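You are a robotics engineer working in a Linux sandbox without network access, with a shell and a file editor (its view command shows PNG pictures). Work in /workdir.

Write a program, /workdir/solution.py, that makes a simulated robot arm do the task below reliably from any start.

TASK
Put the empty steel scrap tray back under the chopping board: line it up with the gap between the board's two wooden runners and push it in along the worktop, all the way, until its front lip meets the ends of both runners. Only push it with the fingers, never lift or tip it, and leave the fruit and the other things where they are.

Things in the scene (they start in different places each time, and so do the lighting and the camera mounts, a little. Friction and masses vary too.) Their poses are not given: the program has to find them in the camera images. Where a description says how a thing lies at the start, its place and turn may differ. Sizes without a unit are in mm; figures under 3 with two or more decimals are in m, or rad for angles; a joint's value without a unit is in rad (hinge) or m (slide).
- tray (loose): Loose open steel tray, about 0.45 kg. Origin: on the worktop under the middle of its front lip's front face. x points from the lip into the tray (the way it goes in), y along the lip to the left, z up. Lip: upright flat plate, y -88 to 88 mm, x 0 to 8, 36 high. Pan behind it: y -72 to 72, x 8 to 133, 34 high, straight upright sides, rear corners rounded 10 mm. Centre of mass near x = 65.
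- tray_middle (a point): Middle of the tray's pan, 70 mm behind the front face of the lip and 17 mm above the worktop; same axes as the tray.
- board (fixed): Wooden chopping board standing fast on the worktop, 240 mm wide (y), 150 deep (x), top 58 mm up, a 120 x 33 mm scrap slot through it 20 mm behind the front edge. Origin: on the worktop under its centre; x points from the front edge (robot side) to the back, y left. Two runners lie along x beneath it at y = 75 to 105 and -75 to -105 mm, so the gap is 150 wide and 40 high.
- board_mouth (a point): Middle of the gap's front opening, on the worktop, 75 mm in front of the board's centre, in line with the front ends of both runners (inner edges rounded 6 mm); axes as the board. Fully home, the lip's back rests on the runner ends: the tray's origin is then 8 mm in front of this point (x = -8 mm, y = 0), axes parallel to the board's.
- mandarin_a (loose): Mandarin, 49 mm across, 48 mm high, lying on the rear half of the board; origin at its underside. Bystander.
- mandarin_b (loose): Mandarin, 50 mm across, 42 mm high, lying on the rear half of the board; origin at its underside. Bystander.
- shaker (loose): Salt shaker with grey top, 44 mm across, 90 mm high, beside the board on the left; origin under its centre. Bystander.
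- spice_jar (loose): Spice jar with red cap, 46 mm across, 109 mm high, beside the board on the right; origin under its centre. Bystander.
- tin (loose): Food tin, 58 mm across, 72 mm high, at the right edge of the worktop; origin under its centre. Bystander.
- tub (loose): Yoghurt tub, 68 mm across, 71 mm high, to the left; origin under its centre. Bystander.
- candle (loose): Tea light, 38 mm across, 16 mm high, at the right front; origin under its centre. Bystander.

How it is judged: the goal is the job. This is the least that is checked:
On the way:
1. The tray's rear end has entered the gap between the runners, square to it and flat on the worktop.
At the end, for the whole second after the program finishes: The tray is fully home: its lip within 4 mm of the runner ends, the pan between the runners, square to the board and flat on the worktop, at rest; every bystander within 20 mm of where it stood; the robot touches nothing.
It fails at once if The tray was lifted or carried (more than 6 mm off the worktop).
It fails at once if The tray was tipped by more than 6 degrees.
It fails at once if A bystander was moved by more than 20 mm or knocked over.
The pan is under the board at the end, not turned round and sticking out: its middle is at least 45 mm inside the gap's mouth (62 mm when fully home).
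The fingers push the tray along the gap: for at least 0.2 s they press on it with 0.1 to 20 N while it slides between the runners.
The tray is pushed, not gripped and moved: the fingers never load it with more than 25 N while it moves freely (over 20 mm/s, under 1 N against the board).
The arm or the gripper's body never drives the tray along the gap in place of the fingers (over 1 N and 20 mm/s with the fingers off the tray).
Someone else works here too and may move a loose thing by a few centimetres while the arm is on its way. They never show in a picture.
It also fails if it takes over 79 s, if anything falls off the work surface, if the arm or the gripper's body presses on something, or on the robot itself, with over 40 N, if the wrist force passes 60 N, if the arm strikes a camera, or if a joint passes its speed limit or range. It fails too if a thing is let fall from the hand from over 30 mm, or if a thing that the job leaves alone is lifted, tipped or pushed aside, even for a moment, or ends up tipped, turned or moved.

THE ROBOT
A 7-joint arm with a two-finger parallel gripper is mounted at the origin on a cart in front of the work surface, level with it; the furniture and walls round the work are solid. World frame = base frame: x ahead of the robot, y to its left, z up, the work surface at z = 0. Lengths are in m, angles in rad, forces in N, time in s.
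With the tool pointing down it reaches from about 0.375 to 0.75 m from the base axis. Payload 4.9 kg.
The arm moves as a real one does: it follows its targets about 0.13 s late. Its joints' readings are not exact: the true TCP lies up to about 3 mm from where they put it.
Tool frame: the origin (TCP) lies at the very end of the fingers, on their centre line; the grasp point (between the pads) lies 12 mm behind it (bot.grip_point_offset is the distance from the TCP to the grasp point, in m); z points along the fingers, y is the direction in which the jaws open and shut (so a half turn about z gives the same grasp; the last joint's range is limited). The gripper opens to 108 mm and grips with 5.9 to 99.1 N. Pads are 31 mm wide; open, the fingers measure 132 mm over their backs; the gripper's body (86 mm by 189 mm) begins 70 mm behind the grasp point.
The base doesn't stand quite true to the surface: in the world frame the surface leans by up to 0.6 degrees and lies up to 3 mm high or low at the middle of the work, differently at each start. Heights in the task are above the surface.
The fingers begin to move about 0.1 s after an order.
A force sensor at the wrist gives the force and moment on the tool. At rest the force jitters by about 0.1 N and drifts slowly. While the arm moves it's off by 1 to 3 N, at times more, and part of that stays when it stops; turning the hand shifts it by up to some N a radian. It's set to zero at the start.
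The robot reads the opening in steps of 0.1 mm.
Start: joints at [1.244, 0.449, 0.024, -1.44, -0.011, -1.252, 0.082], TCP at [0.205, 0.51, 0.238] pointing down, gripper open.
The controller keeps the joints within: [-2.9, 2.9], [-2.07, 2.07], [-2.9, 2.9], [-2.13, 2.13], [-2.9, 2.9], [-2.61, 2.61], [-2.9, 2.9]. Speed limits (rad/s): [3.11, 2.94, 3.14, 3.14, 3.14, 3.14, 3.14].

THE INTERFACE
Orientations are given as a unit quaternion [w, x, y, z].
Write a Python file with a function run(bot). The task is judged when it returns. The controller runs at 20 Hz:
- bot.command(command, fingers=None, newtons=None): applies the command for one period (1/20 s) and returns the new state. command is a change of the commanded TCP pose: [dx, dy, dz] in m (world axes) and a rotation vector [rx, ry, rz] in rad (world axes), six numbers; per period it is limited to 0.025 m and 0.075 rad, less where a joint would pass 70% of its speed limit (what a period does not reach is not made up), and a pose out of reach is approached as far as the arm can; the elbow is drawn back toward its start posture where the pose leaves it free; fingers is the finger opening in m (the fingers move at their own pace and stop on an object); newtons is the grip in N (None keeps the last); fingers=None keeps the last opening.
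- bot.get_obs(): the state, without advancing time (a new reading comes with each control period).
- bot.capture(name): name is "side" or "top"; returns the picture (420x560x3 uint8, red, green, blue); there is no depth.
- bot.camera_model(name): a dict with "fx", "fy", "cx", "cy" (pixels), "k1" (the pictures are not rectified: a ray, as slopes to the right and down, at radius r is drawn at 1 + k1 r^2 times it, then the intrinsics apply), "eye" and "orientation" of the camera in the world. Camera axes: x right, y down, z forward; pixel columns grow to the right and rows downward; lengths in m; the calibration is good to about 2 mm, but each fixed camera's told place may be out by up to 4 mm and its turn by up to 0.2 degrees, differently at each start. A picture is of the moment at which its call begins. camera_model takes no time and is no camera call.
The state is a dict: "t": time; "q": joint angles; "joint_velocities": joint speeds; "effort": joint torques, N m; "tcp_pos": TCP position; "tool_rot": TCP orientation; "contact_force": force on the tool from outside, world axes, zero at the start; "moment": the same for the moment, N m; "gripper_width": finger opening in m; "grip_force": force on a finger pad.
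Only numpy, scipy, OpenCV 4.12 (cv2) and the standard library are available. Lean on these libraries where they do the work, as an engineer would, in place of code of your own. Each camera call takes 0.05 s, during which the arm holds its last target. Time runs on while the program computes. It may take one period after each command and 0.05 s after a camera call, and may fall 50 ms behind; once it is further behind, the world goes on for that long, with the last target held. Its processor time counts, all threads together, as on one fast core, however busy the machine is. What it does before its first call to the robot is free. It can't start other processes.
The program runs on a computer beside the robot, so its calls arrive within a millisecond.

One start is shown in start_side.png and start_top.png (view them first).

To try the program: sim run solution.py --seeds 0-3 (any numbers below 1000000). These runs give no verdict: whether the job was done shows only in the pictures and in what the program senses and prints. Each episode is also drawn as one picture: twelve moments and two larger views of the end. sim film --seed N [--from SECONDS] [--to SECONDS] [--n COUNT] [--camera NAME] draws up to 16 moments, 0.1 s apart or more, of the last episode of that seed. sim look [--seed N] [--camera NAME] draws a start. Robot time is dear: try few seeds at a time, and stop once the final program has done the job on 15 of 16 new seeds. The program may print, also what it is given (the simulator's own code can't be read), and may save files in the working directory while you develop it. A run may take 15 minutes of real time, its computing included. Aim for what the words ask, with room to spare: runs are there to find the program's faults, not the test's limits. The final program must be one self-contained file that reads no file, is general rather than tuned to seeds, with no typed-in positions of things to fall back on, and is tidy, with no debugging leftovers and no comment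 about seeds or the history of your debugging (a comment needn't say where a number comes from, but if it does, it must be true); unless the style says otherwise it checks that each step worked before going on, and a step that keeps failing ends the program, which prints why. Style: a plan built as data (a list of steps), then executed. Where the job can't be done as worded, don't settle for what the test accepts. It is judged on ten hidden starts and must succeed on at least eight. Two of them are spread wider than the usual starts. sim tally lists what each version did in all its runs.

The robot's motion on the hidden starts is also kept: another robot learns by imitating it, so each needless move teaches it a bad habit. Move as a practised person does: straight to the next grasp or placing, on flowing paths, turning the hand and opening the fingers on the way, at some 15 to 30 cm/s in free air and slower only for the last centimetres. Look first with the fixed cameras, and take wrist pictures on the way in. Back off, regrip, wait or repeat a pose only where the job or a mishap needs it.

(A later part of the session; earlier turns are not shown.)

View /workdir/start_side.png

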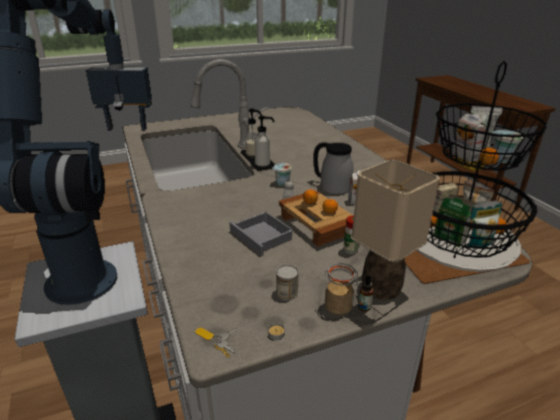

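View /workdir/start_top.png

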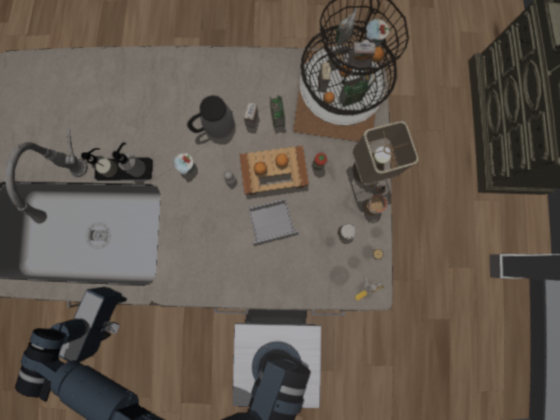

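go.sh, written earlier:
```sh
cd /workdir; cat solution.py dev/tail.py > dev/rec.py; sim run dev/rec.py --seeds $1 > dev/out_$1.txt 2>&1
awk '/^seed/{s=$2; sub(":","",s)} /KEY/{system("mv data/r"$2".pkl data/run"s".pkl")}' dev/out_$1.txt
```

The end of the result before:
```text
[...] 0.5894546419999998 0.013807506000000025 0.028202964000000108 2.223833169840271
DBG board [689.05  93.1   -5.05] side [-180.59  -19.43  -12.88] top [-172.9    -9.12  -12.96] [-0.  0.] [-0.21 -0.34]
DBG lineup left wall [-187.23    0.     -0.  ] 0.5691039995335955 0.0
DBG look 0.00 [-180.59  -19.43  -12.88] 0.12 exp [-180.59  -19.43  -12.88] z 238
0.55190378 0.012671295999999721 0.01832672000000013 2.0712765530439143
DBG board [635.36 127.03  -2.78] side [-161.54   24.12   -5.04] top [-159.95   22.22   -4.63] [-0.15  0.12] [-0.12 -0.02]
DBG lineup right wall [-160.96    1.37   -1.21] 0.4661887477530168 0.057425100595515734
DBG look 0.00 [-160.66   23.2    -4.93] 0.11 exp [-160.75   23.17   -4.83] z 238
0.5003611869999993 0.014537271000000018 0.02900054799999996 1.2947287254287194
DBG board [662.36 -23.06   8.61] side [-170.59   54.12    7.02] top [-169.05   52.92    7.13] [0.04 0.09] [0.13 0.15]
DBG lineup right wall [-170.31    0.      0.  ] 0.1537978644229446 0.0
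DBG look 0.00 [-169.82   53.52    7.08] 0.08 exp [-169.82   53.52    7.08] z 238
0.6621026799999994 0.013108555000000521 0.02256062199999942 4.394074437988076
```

```bash
cd /workdir; bash dev/go.sh 4; bash dev/go.sh 7; cat dev/out_4.txt dev/out_7.txt; ls pics
```

```text
seed 4: ran (14.88 s, 0.13 s of it while the program computed)
  peaks (forces smoothed over 0.04 s; joint_speed as a share of its limit): {'wrist_N': 12.44, 'joint_speed': 0.22}
  printed:
    DBG board [684.61  30.06  -9.7 ] side [-167.5   -17.73   -9.39] top [-164.46  -15.81   -9.68] [-0.04  0.04] [-0.13 -0.1 ]
    DBG lineup left wall [-166.87    1.35   -1.19] 0.5337992375042893 0.04929731436945853
    DBG step reach left wall 0.2333
    DBG look 0.53 [-165.99  -16.77   -9.54] 0.10 exp [-165.98  -16.77   -9.53] z 236
    DBG look 0.88 [-165.99  -16.77   -9.54] 0.10 exp [-165.98  -16.77   -9.53] z 222
    DBG look 1.23 [-166.02  -16.76   -9.55] 0.10 exp [-165.98  -16.77   -9.53] z 203
    DBG look 1.58 [-166.06  -16.49   -9.67] 0.10 exp [-165.98  -16.77   -9.53] z 184
    DBG look 1.93 [-166.1   -16.52   -9.66] 0.10 exp [-165.98  -16.77   -9.53] z 163
    DBG look 2.28 [-166.09  -16.53   -9.65] 0.18 exp [-165.98  -16.77   -9.53] z 140
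    DBG look 2.63 [-166.15  -16.7    -9.51] 0.44 exp [-165.98  -16.77   -9.53] z 115
    DBG look 2.98 [-168.68  -17.54   -8.6 ] 0.55 exp [-165.98  -16.77   -9.53] z 89
    DBG look 3.33 [-166.98  -18.38   -8.24] 0.59 exp [-165.98  -16.77   -9.53] z 57
    DBG look 3.68 [-165.75  -16.93   -9.4 ] 0.61 exp [-165.98  -16.77   -9.53] z 30
    DBG step line_up left wall 3.8833
    DBG look 4.08 [-167.14  -17.77   -8.88] 0.77 exp [-166.06  -16.77   -9.54] z 17
    DBG   travel 0.0 hand -7.0 tray -0.4 end 21.4 len 28.0
    DBG look 4.33 [-168.42  -14.4    -6.74] 0.90 exp [-166.02  -13.95   -8.24] z 17
    DBG   travel 11.9 hand 4.3 tray 5.3 end 27.0 len 28.0
    DBG look 4.58 [-168.07   -6.07   -3.22] 0.85 exp [-166.26   -5.32   -4.27] z 17
    DBG   travel 21.8 hand 16.6 tray 18.0 end 26.6 len 28.0
    DBG look 4.83 [-168.35   -0.42   -1.82] 0.86 exp [-166.66   -0.51   -2.05] z 17
    DBG   travel 25.8 hand 23.7 tray 25.4 end 26.3 len 28.0
    DBG step reach lip 4.8833
    DBG look 5.18 [-170.04    0.     -0.47] 0.71 exp [-168.49    0.93   -1.2 ] z 25
    DBG look 5.53 [-169.63   -0.14   -0.19] 0.60 exp [-168.49    0.93   -1.2 ] z 48
    DBG look 5.88 [-168.78    0.73   -0.56] 0.55 exp [-168.49    0.93   -1.2 ] z 72
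    DBG look 6.23 [-169.13    0.64   -0.9 ] 0.58 exp [-168.49    0.93   -1.2 ] z 79
    DBG look 6.58 [-167.58    2.28   -1.81] 0.49 exp [-168.49    0.93   -1.2 ] z 82
    DBG look 6.93 [-167.74    1.9    -1.94] 0.36 exp [-168.49    0.93   -1.2 ] z 82
    DBG look 7.28 [-167.21    2.23   -2.12] 0.35 exp [-168.49    0.93   -1.2 ] z 81
    DBG look 7.63 [-166.86    2.7    -2.82] 0.26 exp [-168.49    0.93   -1.2 ] z 75
    DBG look 7.98 [-167.27    1.87   -2.14] 0.21 exp [-168.49    0.93   -1.2 ] z 61
    DBG look 8.33 [-167.02    2.61   -2.5 ] 0.20 exp [-168.49    0.93   -1.2 ] z 33
    DBG step push_home lip 8.5833
    DBG entry [-167.74    1.87   -1.81] 0.07894059298827039
    DBG look 8.78 [-167.2     2.68   -2.47] 0.19 exp [-167.74    1.87   -1.81] z 17
    DBG   travel -0.7 hand -7.5 -1.2 tray 0.5 0.9
    DBG look 9.03 [-167.47    1.7    -2.11] 0.20 exp [-163.36    1.59   -1.6 ] z 17
    DBG   travel 11.3 hand 4.4 -1.1 tray 0.3 -0.1
    DBG look 9.28 [-156.49    1.21   -1.57] 0.21 exp [-151.65    0.92   -1.04] z 17
    DBG   travel 23.0 hand 16.1 -1.2 tray 11.3 0.0
    DBG look 9.53 [-144.2     0.76   -1.07] 0.22 exp [-145.05    0.6    -0.72] z 17
    DBG   travel 33.2 hand 27.6 -1.3 tray 23.6 0.2
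    DBG look 9.78 [-135.72    0.18   -0.78] 0.23 exp [-135.75    0.21   -0.28] z 17
    DBG   travel 41.2 hand 36.4 -1.5 tray 32.1 -0.0
    DBG look 10.03 [-126.72    0.34   -0.61] 0.26 exp [-127.61    0.      0.  ] z 17
    DBG   travel 49.2 hand 44.5 -1.4 tray 41.0 0.3
    DBG look 10.28 [-122.4    -1.73    0.78] 0.26 exp [-119.25    0.      0.  ] z 17
    DBG   travel 57.5 hand 52.5 -1.5 tray 45.4 -1.7
    DBG look 10.53 [-117.29   -3.24    1.73] 0.22 exp [-109.77    0.      0.  ] z 17
    DBG   travel 71.6 hand 62.4 -1.4 tray 50.5 -3.2
    DBG step withdraw lip 12.1833
    DBG look 13.43 [-6.08  3.3  -0.02] 0.11 exp [-8.  0.  0.] z 86
    The tray is home.
    KEY 58991
seed 4 drawn, picture: /workdir/pics/film_9_4.png
1 run
seed 7: ran (14.85 s, 0.25 s of it while the program computed)
  peaks (forces smoothed over 0.04 s; joint_speed as a share of its limit): {'wrist_N': 50.1, 'joint_speed': 0.29}
  printed:
    DBG board [662.36 -23.27   8.69] side [-170.25   55.93    6.76] top [-169.42   54.16    6.37] [0.05 0.02] [0.11 0.13]
    DBG lineup right wall [-170.26    0.      0.  ] 0.14286646281760337 0.0
    DBG step reach right wall 0.35
    DBG look 0.65 [-169.83   55.04    6.57] 0.08 exp [-169.83   55.04    6.57] z 235
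    DBG look 1.00 [-169.83   55.04    6.57] 0.08 exp [-169.83   55.04    6.57] z 223
    DBG look 1.35 [-169.83   55.04    6.57] 0.08 exp [-169.83   55.04    6.57] z 205
    DBG look 1.70 [-169.83   55.04    6.57] 0.09 exp [-169.83   55.04    6.57] z 187
    DBG look 2.05 [-169.77   55.06    6.61] 0.09 exp [-169.83   55.04    6.57] z 167
    DBG look 2.40 [-169.79   55.12    6.74] 0.18 exp [-169.83   55.04    6.57] z 146
    DBG look 2.75 [-169.99   54.66    7.28] 0.40 exp [-169.83   55.04    6.57] z 123
    DBG look 3.10 [-171.14   54.42    7.85] 0.68 exp [-169.83   55.04    6.57] z 99
    DBG look 3.45 [-171.27   52.75    8.05] 0.44 exp [-169.83   55.04    6.57] z 71
    DBG look 3.80 [-172.54   51.55    7.77] 0.47 exp [-169.83   55.04    6.57] z 40
    DBG look 4.15 [-172.05   51.83    8.1 ] 0.48 exp [-169.83   55.04    6.57] z 20
    DBG step line_up right wall 4.2
    DBG look 4.40 [-171.26   51.89    7.12] 0.64 exp [-169.83   55.04    6.68] z 17
    DBG   travel 0.1 hand -7.2 tray 2.4 end 53.3 len 62.9
    DBG look 4.65 [-170.81   46.7     3.95] 0.76 exp [-169.64   50.81    6.16] z 17
    DBG   travel 12.1 hand 4.8 tray 11.4 end 56.3 len 62.9
    DBG look 4.90 [-170.32   37.88    2.36] 0.86 exp [-169.24   34.5     4.19] z 17
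    DBG   travel 24.1 hand 16.9 tray 22.2 end 57.7 len 62.9
    DBG look 5.15 [-171.75   30.9    -1.11] 0.85 exp [-169.27   25.13    3.05] z 17
    DBG   travel 36.1 hand 28.9 tray 33.1 end 58.8 len 62.9
    DBG look 5.40 [-170.26   20.81   -2.81] 0.84 exp [-169.49   15.58    1.89] z 17
    DBG   travel 48.1 hand 40.9 tray 45.2 end 58.6 len 62.9
    DBG look 5.65 [-172.33   10.56   -3.47] 0.87 exp [-169.9     5.94    0.72] z 17
    DBG   travel 55.5 hand 51.8 tray 56.3 end 58.5 len 62.9
    DBG look 5.90 [-171.78    6.31   -3.9 ] 0.84 exp [-170.17    1.33    0.16] z 17
    DBG   travel 58.4 hand 56.9 tray 61.1 end 58.8 len 62.9
    DBG step reach lip 5.95
    DBG look 6.25 [-164.06    8.45   -5.58] 0.55 exp [-171.86    5.     -4.05] z 24
    reach (lip): the tray has moved
    DBG step reach lip 6.3
    DBG look 6.60 [-164.03    7.23   -5.61] 0.55 exp [-164.06    8.45   -5.58] z 42
    DBG look 6.95 [-163.52    7.24   -5.76] 0.54 exp [-164.06    8.45   -5.58] z 69
    DBG look 7.30 [-163.14    7.35   -5.25] 0.54 exp [-164.06    8.45   -5.58] z 78
    DBG look 7.65 [-165.16    6.59   -4.59] 0.59 exp [-164.06    8.45   -5.58] z 82
    DBG look 8.00 [-164.39    7.58   -6.09] 0.77 exp [-164.06    8.45   -5.58] z 83
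    DBG look 8.35 [-161.62    9.18   -6.13] 0.89 exp [-164.06    8.45   -5.58] z 82
    DBG look 8.70 [-162.05    7.82   -5.47] 0.76 exp [-164.06    8.45   -5.58] z 80
    DBG look 9.05 [-161.67    8.76   -6.4 ] 0.49 exp [-164.06    8.45   -5.58] z 74
    DBG look 9.40 [-161.39    9.     -7.09] 0.21 exp [-164.06    8.45   -5.58] z 55
    DBG look 9.75 [-161.17    9.46   -7.28] 0.17 exp [-164.06    8.45   -5.58] z 29
    DBG step push_home lip 9.95
    DBG entry [-163.14    7.82   -5.76] 0.23533538719739322
    DBG look 10.15 [-161.03    9.05   -6.91] 0.18 exp [-163.14    7.82   -5.76] z 17
    DBG   travel -1.0 hand -7.7 0.4 tray 2.0 1.8
    DBG look 10.40 [-159.23    8.64   -6.22] 0.19 exp [-159.36    6.75   -5.1 ] z 17
    DBG   travel 11.0 hand 3.9 0.5 tray 3.8 1.9
    DBG look 10.65 [-148.49    5.29   -2.57] 0.24 exp [-147.63    3.72   -3.05] z 17
    DBG   travel 22.0 hand 15.8 0.4 tray 14.8 1.3
    DBG look 10.90 [-142.95    1.77   -0.38] 0.34 exp [-139.      1.78   -1.55] z 17
    DBG   travel 30.3 hand 25.4 -0.2 tray 20.5 -0.9
    DBG look 11.15 [-143.49   -0.06    0.98] 0.27 exp [-132.89    0.54   -0.5 ] z 17
    DBG   travel 38.3 hand 33.5 0.1 tray 20.1 -2.8
    DBG look 11.40 [-135.82   -0.28    2.29] 0.26 exp [-126.83    0.      0.  ] z 17
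    DBG   travel 46.3 hand 41.6 0.8 tray 27.7 -1.4
    DBG look 11.65 [-136.94   -1.13    2.63] 0.34 exp [-127.34    0.      0.  ] z 17
    DBG   travel 54.3 hand 49.6 1.9 tray 26.6 -2.5
    DBG look 11.90 [-130.47   -1.6     3.08] 0.34 exp [-119.84    0.      0.  ] z 17
    DBG   travel 62.4 hand 57.5 1.7 tray 33.0 -1.7
    DBG look 12.15 [-130.55   -2.02    3.35] 0.50 exp [-120.79    0.      0.  ] z 17
    DBG   travel 70.4 hand 65.7 1.8 tray 33.0 -2.1
    DBG look 12.40 [-124.02   -1.59    3.31] 0.56 exp [-113.73    0.      0.  ] z 17
    DBG   travel 81.6 hand 74.3 1.8 tray 39.5 -1.6
    DBG look 12.65 [-113.35   -1.      2.72] 0.68 exp [-109.94    0.      0.  ] z 17
    DBG   travel 95.6 hand 86.3 1.7 tray 50.2 -1.0
    push_home (lip): the hand met 25 N of resistance
    Stopped: the job keeps going wrong
    KEY 15295
seed 7 drawn, picture: /workdir/pics/film_10_7.png
1 run
film_10_7.png
film_9_4.png
```

View /workdir/pics/film_10_7.png

```bash
cd /workdir; cat > dev/show.py <<'E'
import sys,pickle,numpy as np,cv2
m,log,pics=pickle.load(open(f'data/run{sys.argv[1]}.pkl','rb'))
t0=float(sys.argv[2]); L=[]
for n,o,p in pics:
    if n=='side' and o['t']>=t0:
        c=cv2.resize(cv2.convertScaleAbs(p[165:275,200:330],alpha=1.4),None,fx=2.4,fy=2.4,interpolation=cv2.INTER_CUBIC); cv2.putText(c,'%.2f'%o['t'],(2,15),0,.5,(255,0,0)); L.append(c)
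L=L[:36]; L+=[L[0]*0]*(-len(L)%6)
cv2.imwrite('dev/S.png',np.vstack([np.hstack(L[i:i+6]) for i in range(0,len(L),6)])[...,::-1])
E
python3 dev/show.py 7 2.7
cat > dev/force.py <<'E'
import sys,pickle,numpy as np
np.set_printoptions(precision=1,suppress=True,linewidth=200)
m,log,pics=pickle.load(open(f'data/run{sys.argv[1]}.pkl','rb'))
P=pics[0][1]['tcp_pos'].copy()
for c,o in log:
    P+=c[:3]
    if float(sys.argv[2])<=o['t']<=float(sys.argv[3]): print('%.2f'%o['t'],o['tcp_pos']*1e3,(P-o['tcp_pos'])*1e3,o['contact_force'],'%.2f'%o['moment'][2],'w%.0f q4 %.2f'%(o['gripper_width']*1e3,o['q'][3]))
E
python3 dev/force.py 4 11.2 12.6; echo; python3 dev/force.py 7 12.3 15;echo;  python3 dev/force.py 7 3.6 6.4
```

View /workdir/dev/S.png

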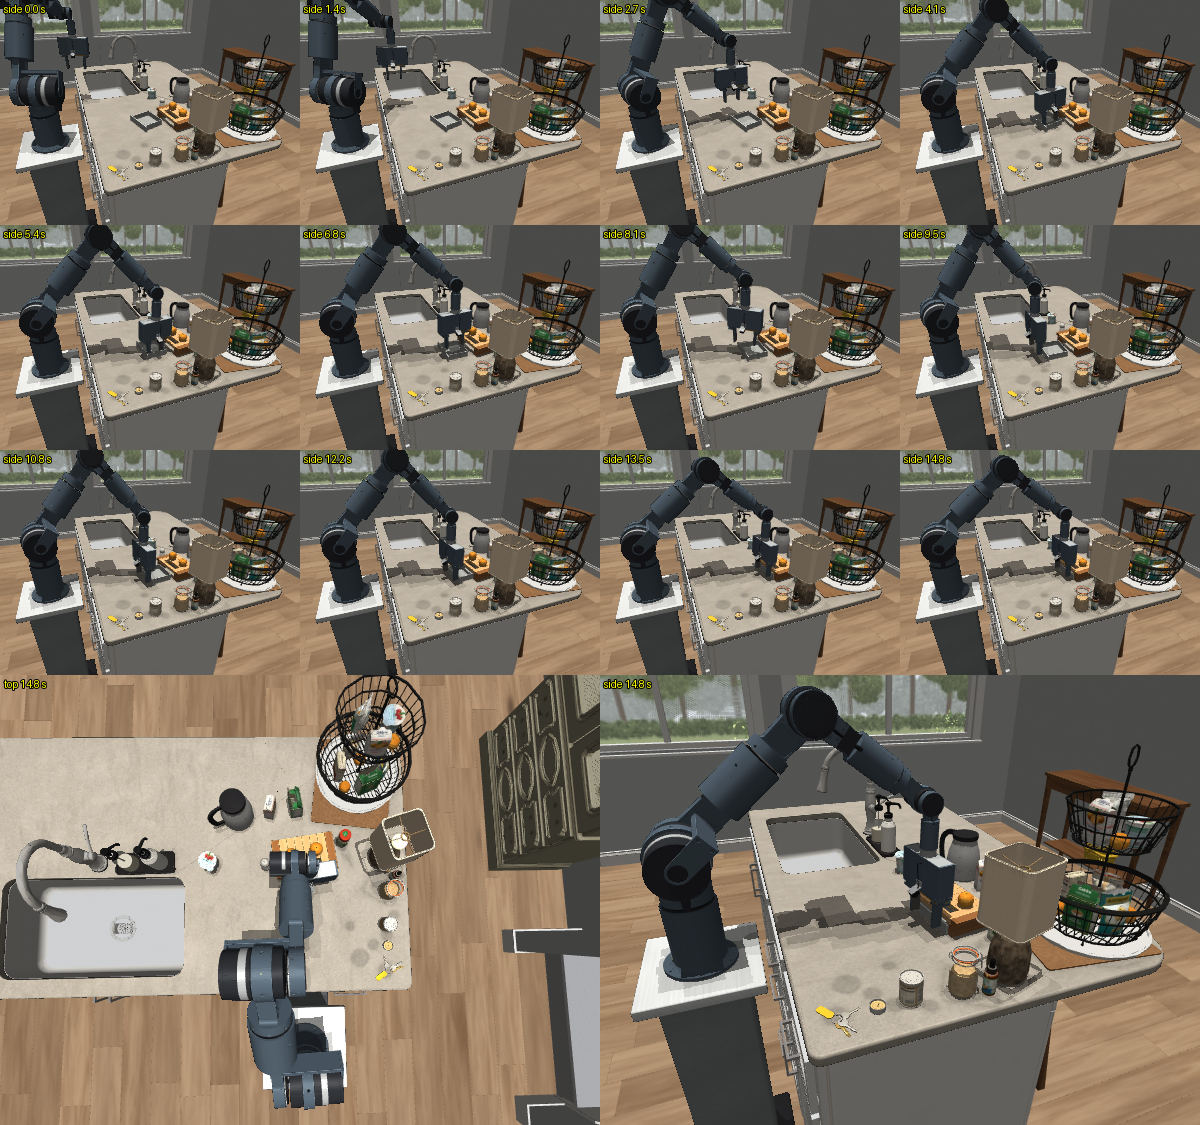

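```text
11.23 [631.5  37.6  16.9] [12.6 -2.   0. ] [-1.2  3.2  0.6] -0.03 w106 q4 -1.37
11.28 [636.9  36.7  16.9] [11.6 -1.9  0.1] [-1.2  2.8  0.2] -0.03 w106 q4 -1.35
11.33 [642.2  35.8  16.8] [ 9.9 -1.6  0.1] [-1.5  2.8  0.7] -0.04 w106 q4 -1.34
11.38 [646.9  34.9  16.8] [ 8.  -1.2  0.2] [-1.9  4.   1.2] -0.03 w106 q4 -1.32
11.43 [650.8  34.2  16.6] [ 6.4 -0.9  0.3] [-0.7  3.3  1. ] -0.03 w106 q4 -1.31
11.48 [653.7  33.6  16.5] [ 5.3 -0.6  0.5] [0.  3.6 0.5] -0.03 w106 q4 -1.29
11.53 [656.   33.2  16.5] [ 4.4 -0.4  0.5] [-0.8  3.6 -0.3] -0.04 w106 q4 -1.29
11.58 [658.   33.   16.5] [ 3.6 -0.4  0.5] [-0.5  3.  -1.5] -0.03 w106 q4 -1.28
11.63 [659.5  32.7  16.6] [ 3.  -0.3  0.4] [-0.6  2.7 -1.5] -0.04 w106 q4 -1.27
11.68 [660.9  32.6  16.7] [ 2.4 -0.3  0.2] [-0.4  3.1 -1. ] -0.03 w106 q4 -1.27
11.73 [661.9  32.5  16.9] [ 1.9 -0.3  0.1] [-0.4  3.4 -1. ] -0.03 w106 q4 -1.27
11.78 [662.8  32.4  17. ] [ 1.6 -0.4 -0. ] [-0.4  2.8 -1.1] -0.03 w106 q4 -1.26
11.83 [663.6  32.3  17.1] [ 1.5 -0.4 -0.1] [-0.8  2.8 -1. ] -0.03 w106 q4 -1.26
11.88 [664.2  32.2  17.2] [ 1.4 -0.4 -0.2] [-1.2  3.1 -0.6] -0.03 w106 q4 -1.26
11.93 [664.8  32.1  17.2] [ 1.4 -0.3 -0.2] [-1.   3.  -0.6] -0.03 w106 q4 -1.26
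11.98 [665.4  32.   17.2] [ 1.4 -0.3 -0.2] [-0.6  3.1 -0.7] -0.02 w106 q4 -1.26
12.03 [666.1  31.9  17.2] [ 1.4 -0.3 -0.2] [-0.6  2.7 -0.6] -0.03 w106 q4 -1.25
12.08 [666.6  31.8  17.1] [ 1.4 -0.4 -0.2] [-3.3  4.1  1. ] -0.11 w106 q4 -1.25
12.13 [666.6  31.8  17.1] [ 2.  -0.4 -0.2] [-5.6  4.3  4.6] -0.06 w106 q4 -1.25
12.18 [666.6  31.8  17.2] [ 2.6 -0.5 -0.2] [-7.8  4.6  6.5] -0.05 w106 q4 -1.25
12.23 [666.6  31.8  17.2] [-2.   0.3 -0. ] [-9.6  5.3  8.9] -0.04 w106 q4 -1.25
12.28 [666.6  31.8  17. ] [-3.5  0.6  0.2] [-4.1  3.8  4.5] -0.07 w106 q4 -1.25
12.33 [666.3  31.7  16.5] [-6.1  1.2  0.9] [1.1 2.9 0.2] -0.03 w106 q4 -1.26
12.38 [664.2  31.7  16.3] [-7.5  1.7  1.8] [1.  1.9 0.8] -0.03 w106 q4 -1.26
12.43 [661.2  32.1  16.4] [-7.7  1.9  2.7] [ 0.1  2.3 -0.4] -0.04 w106 q4 -1.28
12.48 [657.9  32.7  17.1] [-7.6  1.9  3.5] [ 0.1  2.9 -0.7] -0.03 w106 q4 -1.29
12.53 [654.6  33.3  18.3] [-7.3  1.7  4. ] [ 0.4  2.1 -0.3] -0.03 w106 q4 -1.30
12.58 [651.5  34.1  20. ] [-7.   1.5  4.3] [ 0.6  3.1 -0.6] -0.03 w106 q4 -1.31

12.30 [555.  -37.7  17.3] [ 4.3  0.6 -0.3] [-1.5 -2.8  0.8] -0.12 w106 q4 -1.62
12.35 [556.3 -37.6  17.4] [ 5.9  0.9 -0.4] [-1.5 -3.  -0.6] -0.09 w106 q4 -1.62
12.40 [558.6 -37.3  17.5] [ 7.2  1.1 -0.5] [-1.8 -2.6 -0.6] -0.10 w106 q4 -1.61
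12.50 [564.3 -36.3  17.5] [ 4.   0.5 -0.5] [-1.4 -2.6  0.8] -0.09 w106 q4 -1.60
12.55 [566.1 -36.   17.3] [ 5.4  0.7 -0.3] [-1.7 -2.9  0.3] -0.12 w106 q4 -1.59
12.60 [567.8 -35.9  17.3] [ 7.4  1.2 -0.3] [-1.6 -3.4 -0.8] -0.12 w106 q4 -1.59
12.65 [570.5 -35.5  17.4] [ 9.1  1.5 -0.4] [-1.8 -2.  -0.7] -0.09 w106 q4 -1.58
12.75 [577.8 -34.2  17.4] [ 6.8  0.9 -0.5] [-0.3 -2.5  0.4] -0.10 w106 q4 -1.56
12.80 [580.3 -33.8  17.3] [ 9.7  1.3 -0.3] [-1.9 -2.7  1.2] -0.11 w106 q4 -1.55
12.85 [583.5 -33.3  17.4] [11.9  1.7 -0.4] [-2.5 -1.6 -1.5] -0.03 w106 q4 -1.54
12.90 [588.4 -32.6  17.6] [12.5  1.8 -0.6] [-1.8 -1.6 -0.2] -0.06 w106 q4 -1.52
12.95 [593.9 -31.7  17.6] [12.4  1.7 -0.6] [-1.7 -1.7  0. ] -0.07 w106 q4 -1.50
13.00 [599.3 -30.9  17.5] [12.4  1.7 -0.6] [-1.  -2.4  1.2] -0.10 w106 q4 -1.49
13.05 [604.7 -30.1  17.5] [12.5  1.8 -0.5] [-1.8 -2.4  1.1] -0.06 w106 q4 -1.47
13.10 [610.1 -29.3  17.4] [12.5  1.8 -0.5] [-1.4 -2.4  1.8] -0.06 w106 q4 -1.45
13.15 [615.5 -28.4  17.4] [12.5  1.8 -0.4] [-2.  -2.   1.4] -0.07 w106 q4 -1.43
13.20 [620.9 -27.7  17.4] [12.6  1.8 -0.4] [-1.6 -2.7  0.8] -0.07 w106 q4 -1.41
13.25 [626.4 -26.8  17.4] [12.6  1.8 -0.4] [-1.5 -1.7  1.2] -0.07 w106 q4 -1.40
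13.30 [631.8 -25.9  17.4] [12.6  1.8 -0.4] [-0.7 -2.4  0.8] -0.08 w106 q4 -1.38
13.35 [637.2 -25.1  17.4] [12.5  1.7 -0.4] [-0.7 -3.2  1.6] -0.08 w106 q4 -1.36
13.40 [639.5 -24.7  17.4] [14.5  2.  -0.4] [-18.6  -4.2  18.9] -0.23 w106 q4 -1.34
13.45 [639.4 -24.8  17.4] [-1.3 -0.1  1.4] [-39.2  -1.7  42.2] -0.04 w106 q4 -1.32

3.60 [559.5  -4.5  57.3] [  0.4  -0.  -11.3] [-1.2  1.7 -0.2] -0.00 w74 q4 -1.63
3.65 [560.   -4.3  53.4] [ -0.   -0.6 -12. ] [-0.6  1.1  0. ] 0.01 w74 q4 -1.63
3.70 [560.3  -4.2  48.9] [ -0.2  -1.1 -11.7] [-0.4  0.5 -0.2] 0.01 w74 q4 -1.63
3.75 [560.3  -4.2  44.2] [ -0.   -1.7 -10.6] [-1.3  0.8  0.6] -0.01 w74 q4 -1.64
3.80 [560.2  -4.4  39.7] [ 0.2 -2.2 -9.5] [-0.8  1.1 -0.2] 0.00 w74 q4 -1.64
3.90 [560.   -5.4  32.4] [ 0.6 -2.  -5.6] [-1.5  0.4  0.2] -0.00 w74 q4 -1.64
3.95 [560.1  -6.   30.2] [ 0.8 -2.5 -6.7] [-1.2  0.2  0.4] -0.00 w74 q4 -1.64
4.00 [560.8  -6.8  28.1] [ 0.6 -3.4 -7.6] [-0.4  0.8  0.5] -0.01 w74 q4 -1.64
4.05 [561.3  -7.8  25.5] [ 0.7 -4.6 -7.5] [-0.2  1.5 -0.1] 0.00 w74 q4 -1.64
4.10 [561.7  -9.3  22.6] [ 1.  -5.9 -5.6] [-1.   0.7 -0.1] 0.00 w74 q4 -1.64
4.15 [561.7 -11.4  19.8] [ 1.2 -4.2 -2.8] [-1.6  0.1 -0.1] -0.01 w74 q4 -1.64
4.25 [561.6 -15.2  16.9] [ 2.1 -3.3  0.1] [-1.   0.2 -0.8] -0.00 w74 q4 -1.64
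4.30 [562.2 -16.4  16.8] [ 2.3 -5.   0.1] [-1.6  1.1 -0.1] -0.01 w74 q4 -1.64
4.35 [563.3 -18.   17.1] [ 1.9 -6.3 -0.2] [-1.4  2.2 -0.3] 0.07 w74 q4 -1.64
4.40 [564.3 -20.   17.5] [ 1.7 -7.1 -0.5] [-0.8  1.3 -0.8] 0.03 w74 q4 -1.64
4.50 [565.9 -25.4  17.6] [ 0.4 -4.8 -0.7] [-1.2  1.2 -0.8] 0.02 w74 q4 -1.63
4.55 [566.3 -27.5  17.6] [ 0.4 -5.8 -0.6] [-1.   1.7 -0.1] 0.04 w74 q4 -1.63
4.60 [566.5 -29.4  17.5] [ 0.4 -6.8 -0.5] [-1.7  1.9 -0.1] 0.04 w74 q4 -1.63
4.65 [566.9 -31.8  17.4] [ 0.4 -7.5 -0.5] [-1.7  1.8 -0.1] 0.03 w74 q4 -1.63
4.75 [567.4 -37.3  17.4] [ 0.2 -5.  -0.4] [-1.   1.2 -0.1] 0.03 w74 q4 -1.62
4.80 [567.5 -39.4  17.4] [ 0.3 -5.9 -0.4] [-1.8  1.8  0.8] 0.04 w74 q4 -1.62
4.85 [567.6 -41.5  17.4] [ 0.4 -6.8 -0.4] [-1.5  1.9 -0.2] 0.03 w74 q4 -1.62
4.90 [567.9 -44.   17.4] [ 0.4 -7.4 -0.5] [-1.6  1.4  0.1] 0.03 w74 q4 -1.62
5.00 [568.4 -49.6  17.4] [ 0.1 -4.8 -0.4] [-0.7  1.3  0.5] 0.01 w74 q4 -1.61
5.05 [568.4 -51.7  17.3] [ 0.2 -5.8 -0.4] [-1.   2.1 -0.2] 0.00 w74 q4 -1.61
5.10 [568.5 -53.6  17.3] [ 0.3 -6.8 -0.4] [-1.1  2.7  0.1] -0.00 w74 q4 -1.61
5.15 [568.7 -56.1  17.3] [ 0.3 -7.4 -0.4] [-0.6  1.2 -0.9] 0.00 w74 q4 -1.61
5.25 [569.  -61.8  17.3] [ 0.1 -4.7 -0.4] [-0.1  0.6 -0.2] 0.00 w74 q4 -1.61
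5.30 [569.  -63.9  17.3] [ 0.2 -5.7 -0.4] [-1.1  0.9 -0.8] 0.00 w74 q4 -1.61
5.35 [569.1 -65.8  17.3] [ 0.2 -6.7 -0.3] [-0.9  1.  -1.2] 0.01 w74 q4 -1.60
5.40 [569.2 -68.3  17.3] [ 0.2 -7.3 -0.4] [-0.5  1.6 -1. ] -0.00 w74 q4 -1.60
5.50 [569.4 -73.9  17.3] [ 0.  -4.2 -0.4] [-0.7  1.1 -0.3] -0.00 w74 q4 -1.60
5.55 [569.4 -75.9  17.3] [ 0.  -4.2 -0.4] [-0.8  1.6 -0.6] 0.00 w74 q4 -1.60
5.60 [569.4 -77.6  17.3] [ 0.1 -4.2 -0.4] [-0.6  1.8 -1.4] 0.01 w74 q4 -1.60
5.65 [569.5 -79.3  17.3] [ 0.  -3.8 -0.4] [-1.   1.2 -0.9] 0.01 w74 q4 -1.60
5.75 [569.6 -82.3  17.3] [-0.  -1.8 -0.3] [-0.8  1.1 -0.4] -0.00 w74 q4 -1.59
5.80 [569.6 -83.1  17.4] [-0.  -1.8 -0.4] [-1.   1.3 -0.6] 0.00 w74 q4 -1.59
5.85 [569.6 -83.8  17.4] [-0.  -1.7 -0.4] [-1.   1.4 -0.1] -0.00 w74 q4 -1.59
5.90 [569.6 -84.5  17.4] [-0.  -1.6 -0.4] [-0.9  1.6 -0.6] -0.01 w74 q4 -1.59
6.00 [569.6 -85.7  17.4] [-0.3  1.5  0.3] [-0.6  1.  -0.8] 0.00 w74 q4 -1.59
6.05 [569.5 -85.7  17.4] [-0.7  4.4  2.3] [-0.6  0.9 -0.5] 0.01 w74 q4 -1.59
6.10 [569.4 -84.9  17.7] [-0.9  5.7  4.7] [-0.8 -0.4 -0.2] 0.01 w74 q4 -1.59
6.15 [568.9 -83.   18.9] [-0.7  5.3  6.7] [-0.3  0.6 -0.8] -0.01 w74 q4 -1.59
6.20 [568.4 -80.7  21.1] [-0.4  4.2  7.7] [-0.5  1.1 -0.4] -0.00 w74 q4 -1.60
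6.25 [568.2 -78.6  24.3] [-0.3  2.9  8. ] [-1.1  1.7  0.1] 0.01 w74 q4 -1.60
6.35 [568.2 -75.8  30.9] [-0.8  3.3  2.7] [-0.6  0.4  0.9] 0.00 w74 q4 -1.60
6.40 [568.4 -75.   33. ] [-1.5  5.2  2.8] [-0.2  0.1  0.1] 0.00 w74 q4 -1.60
```

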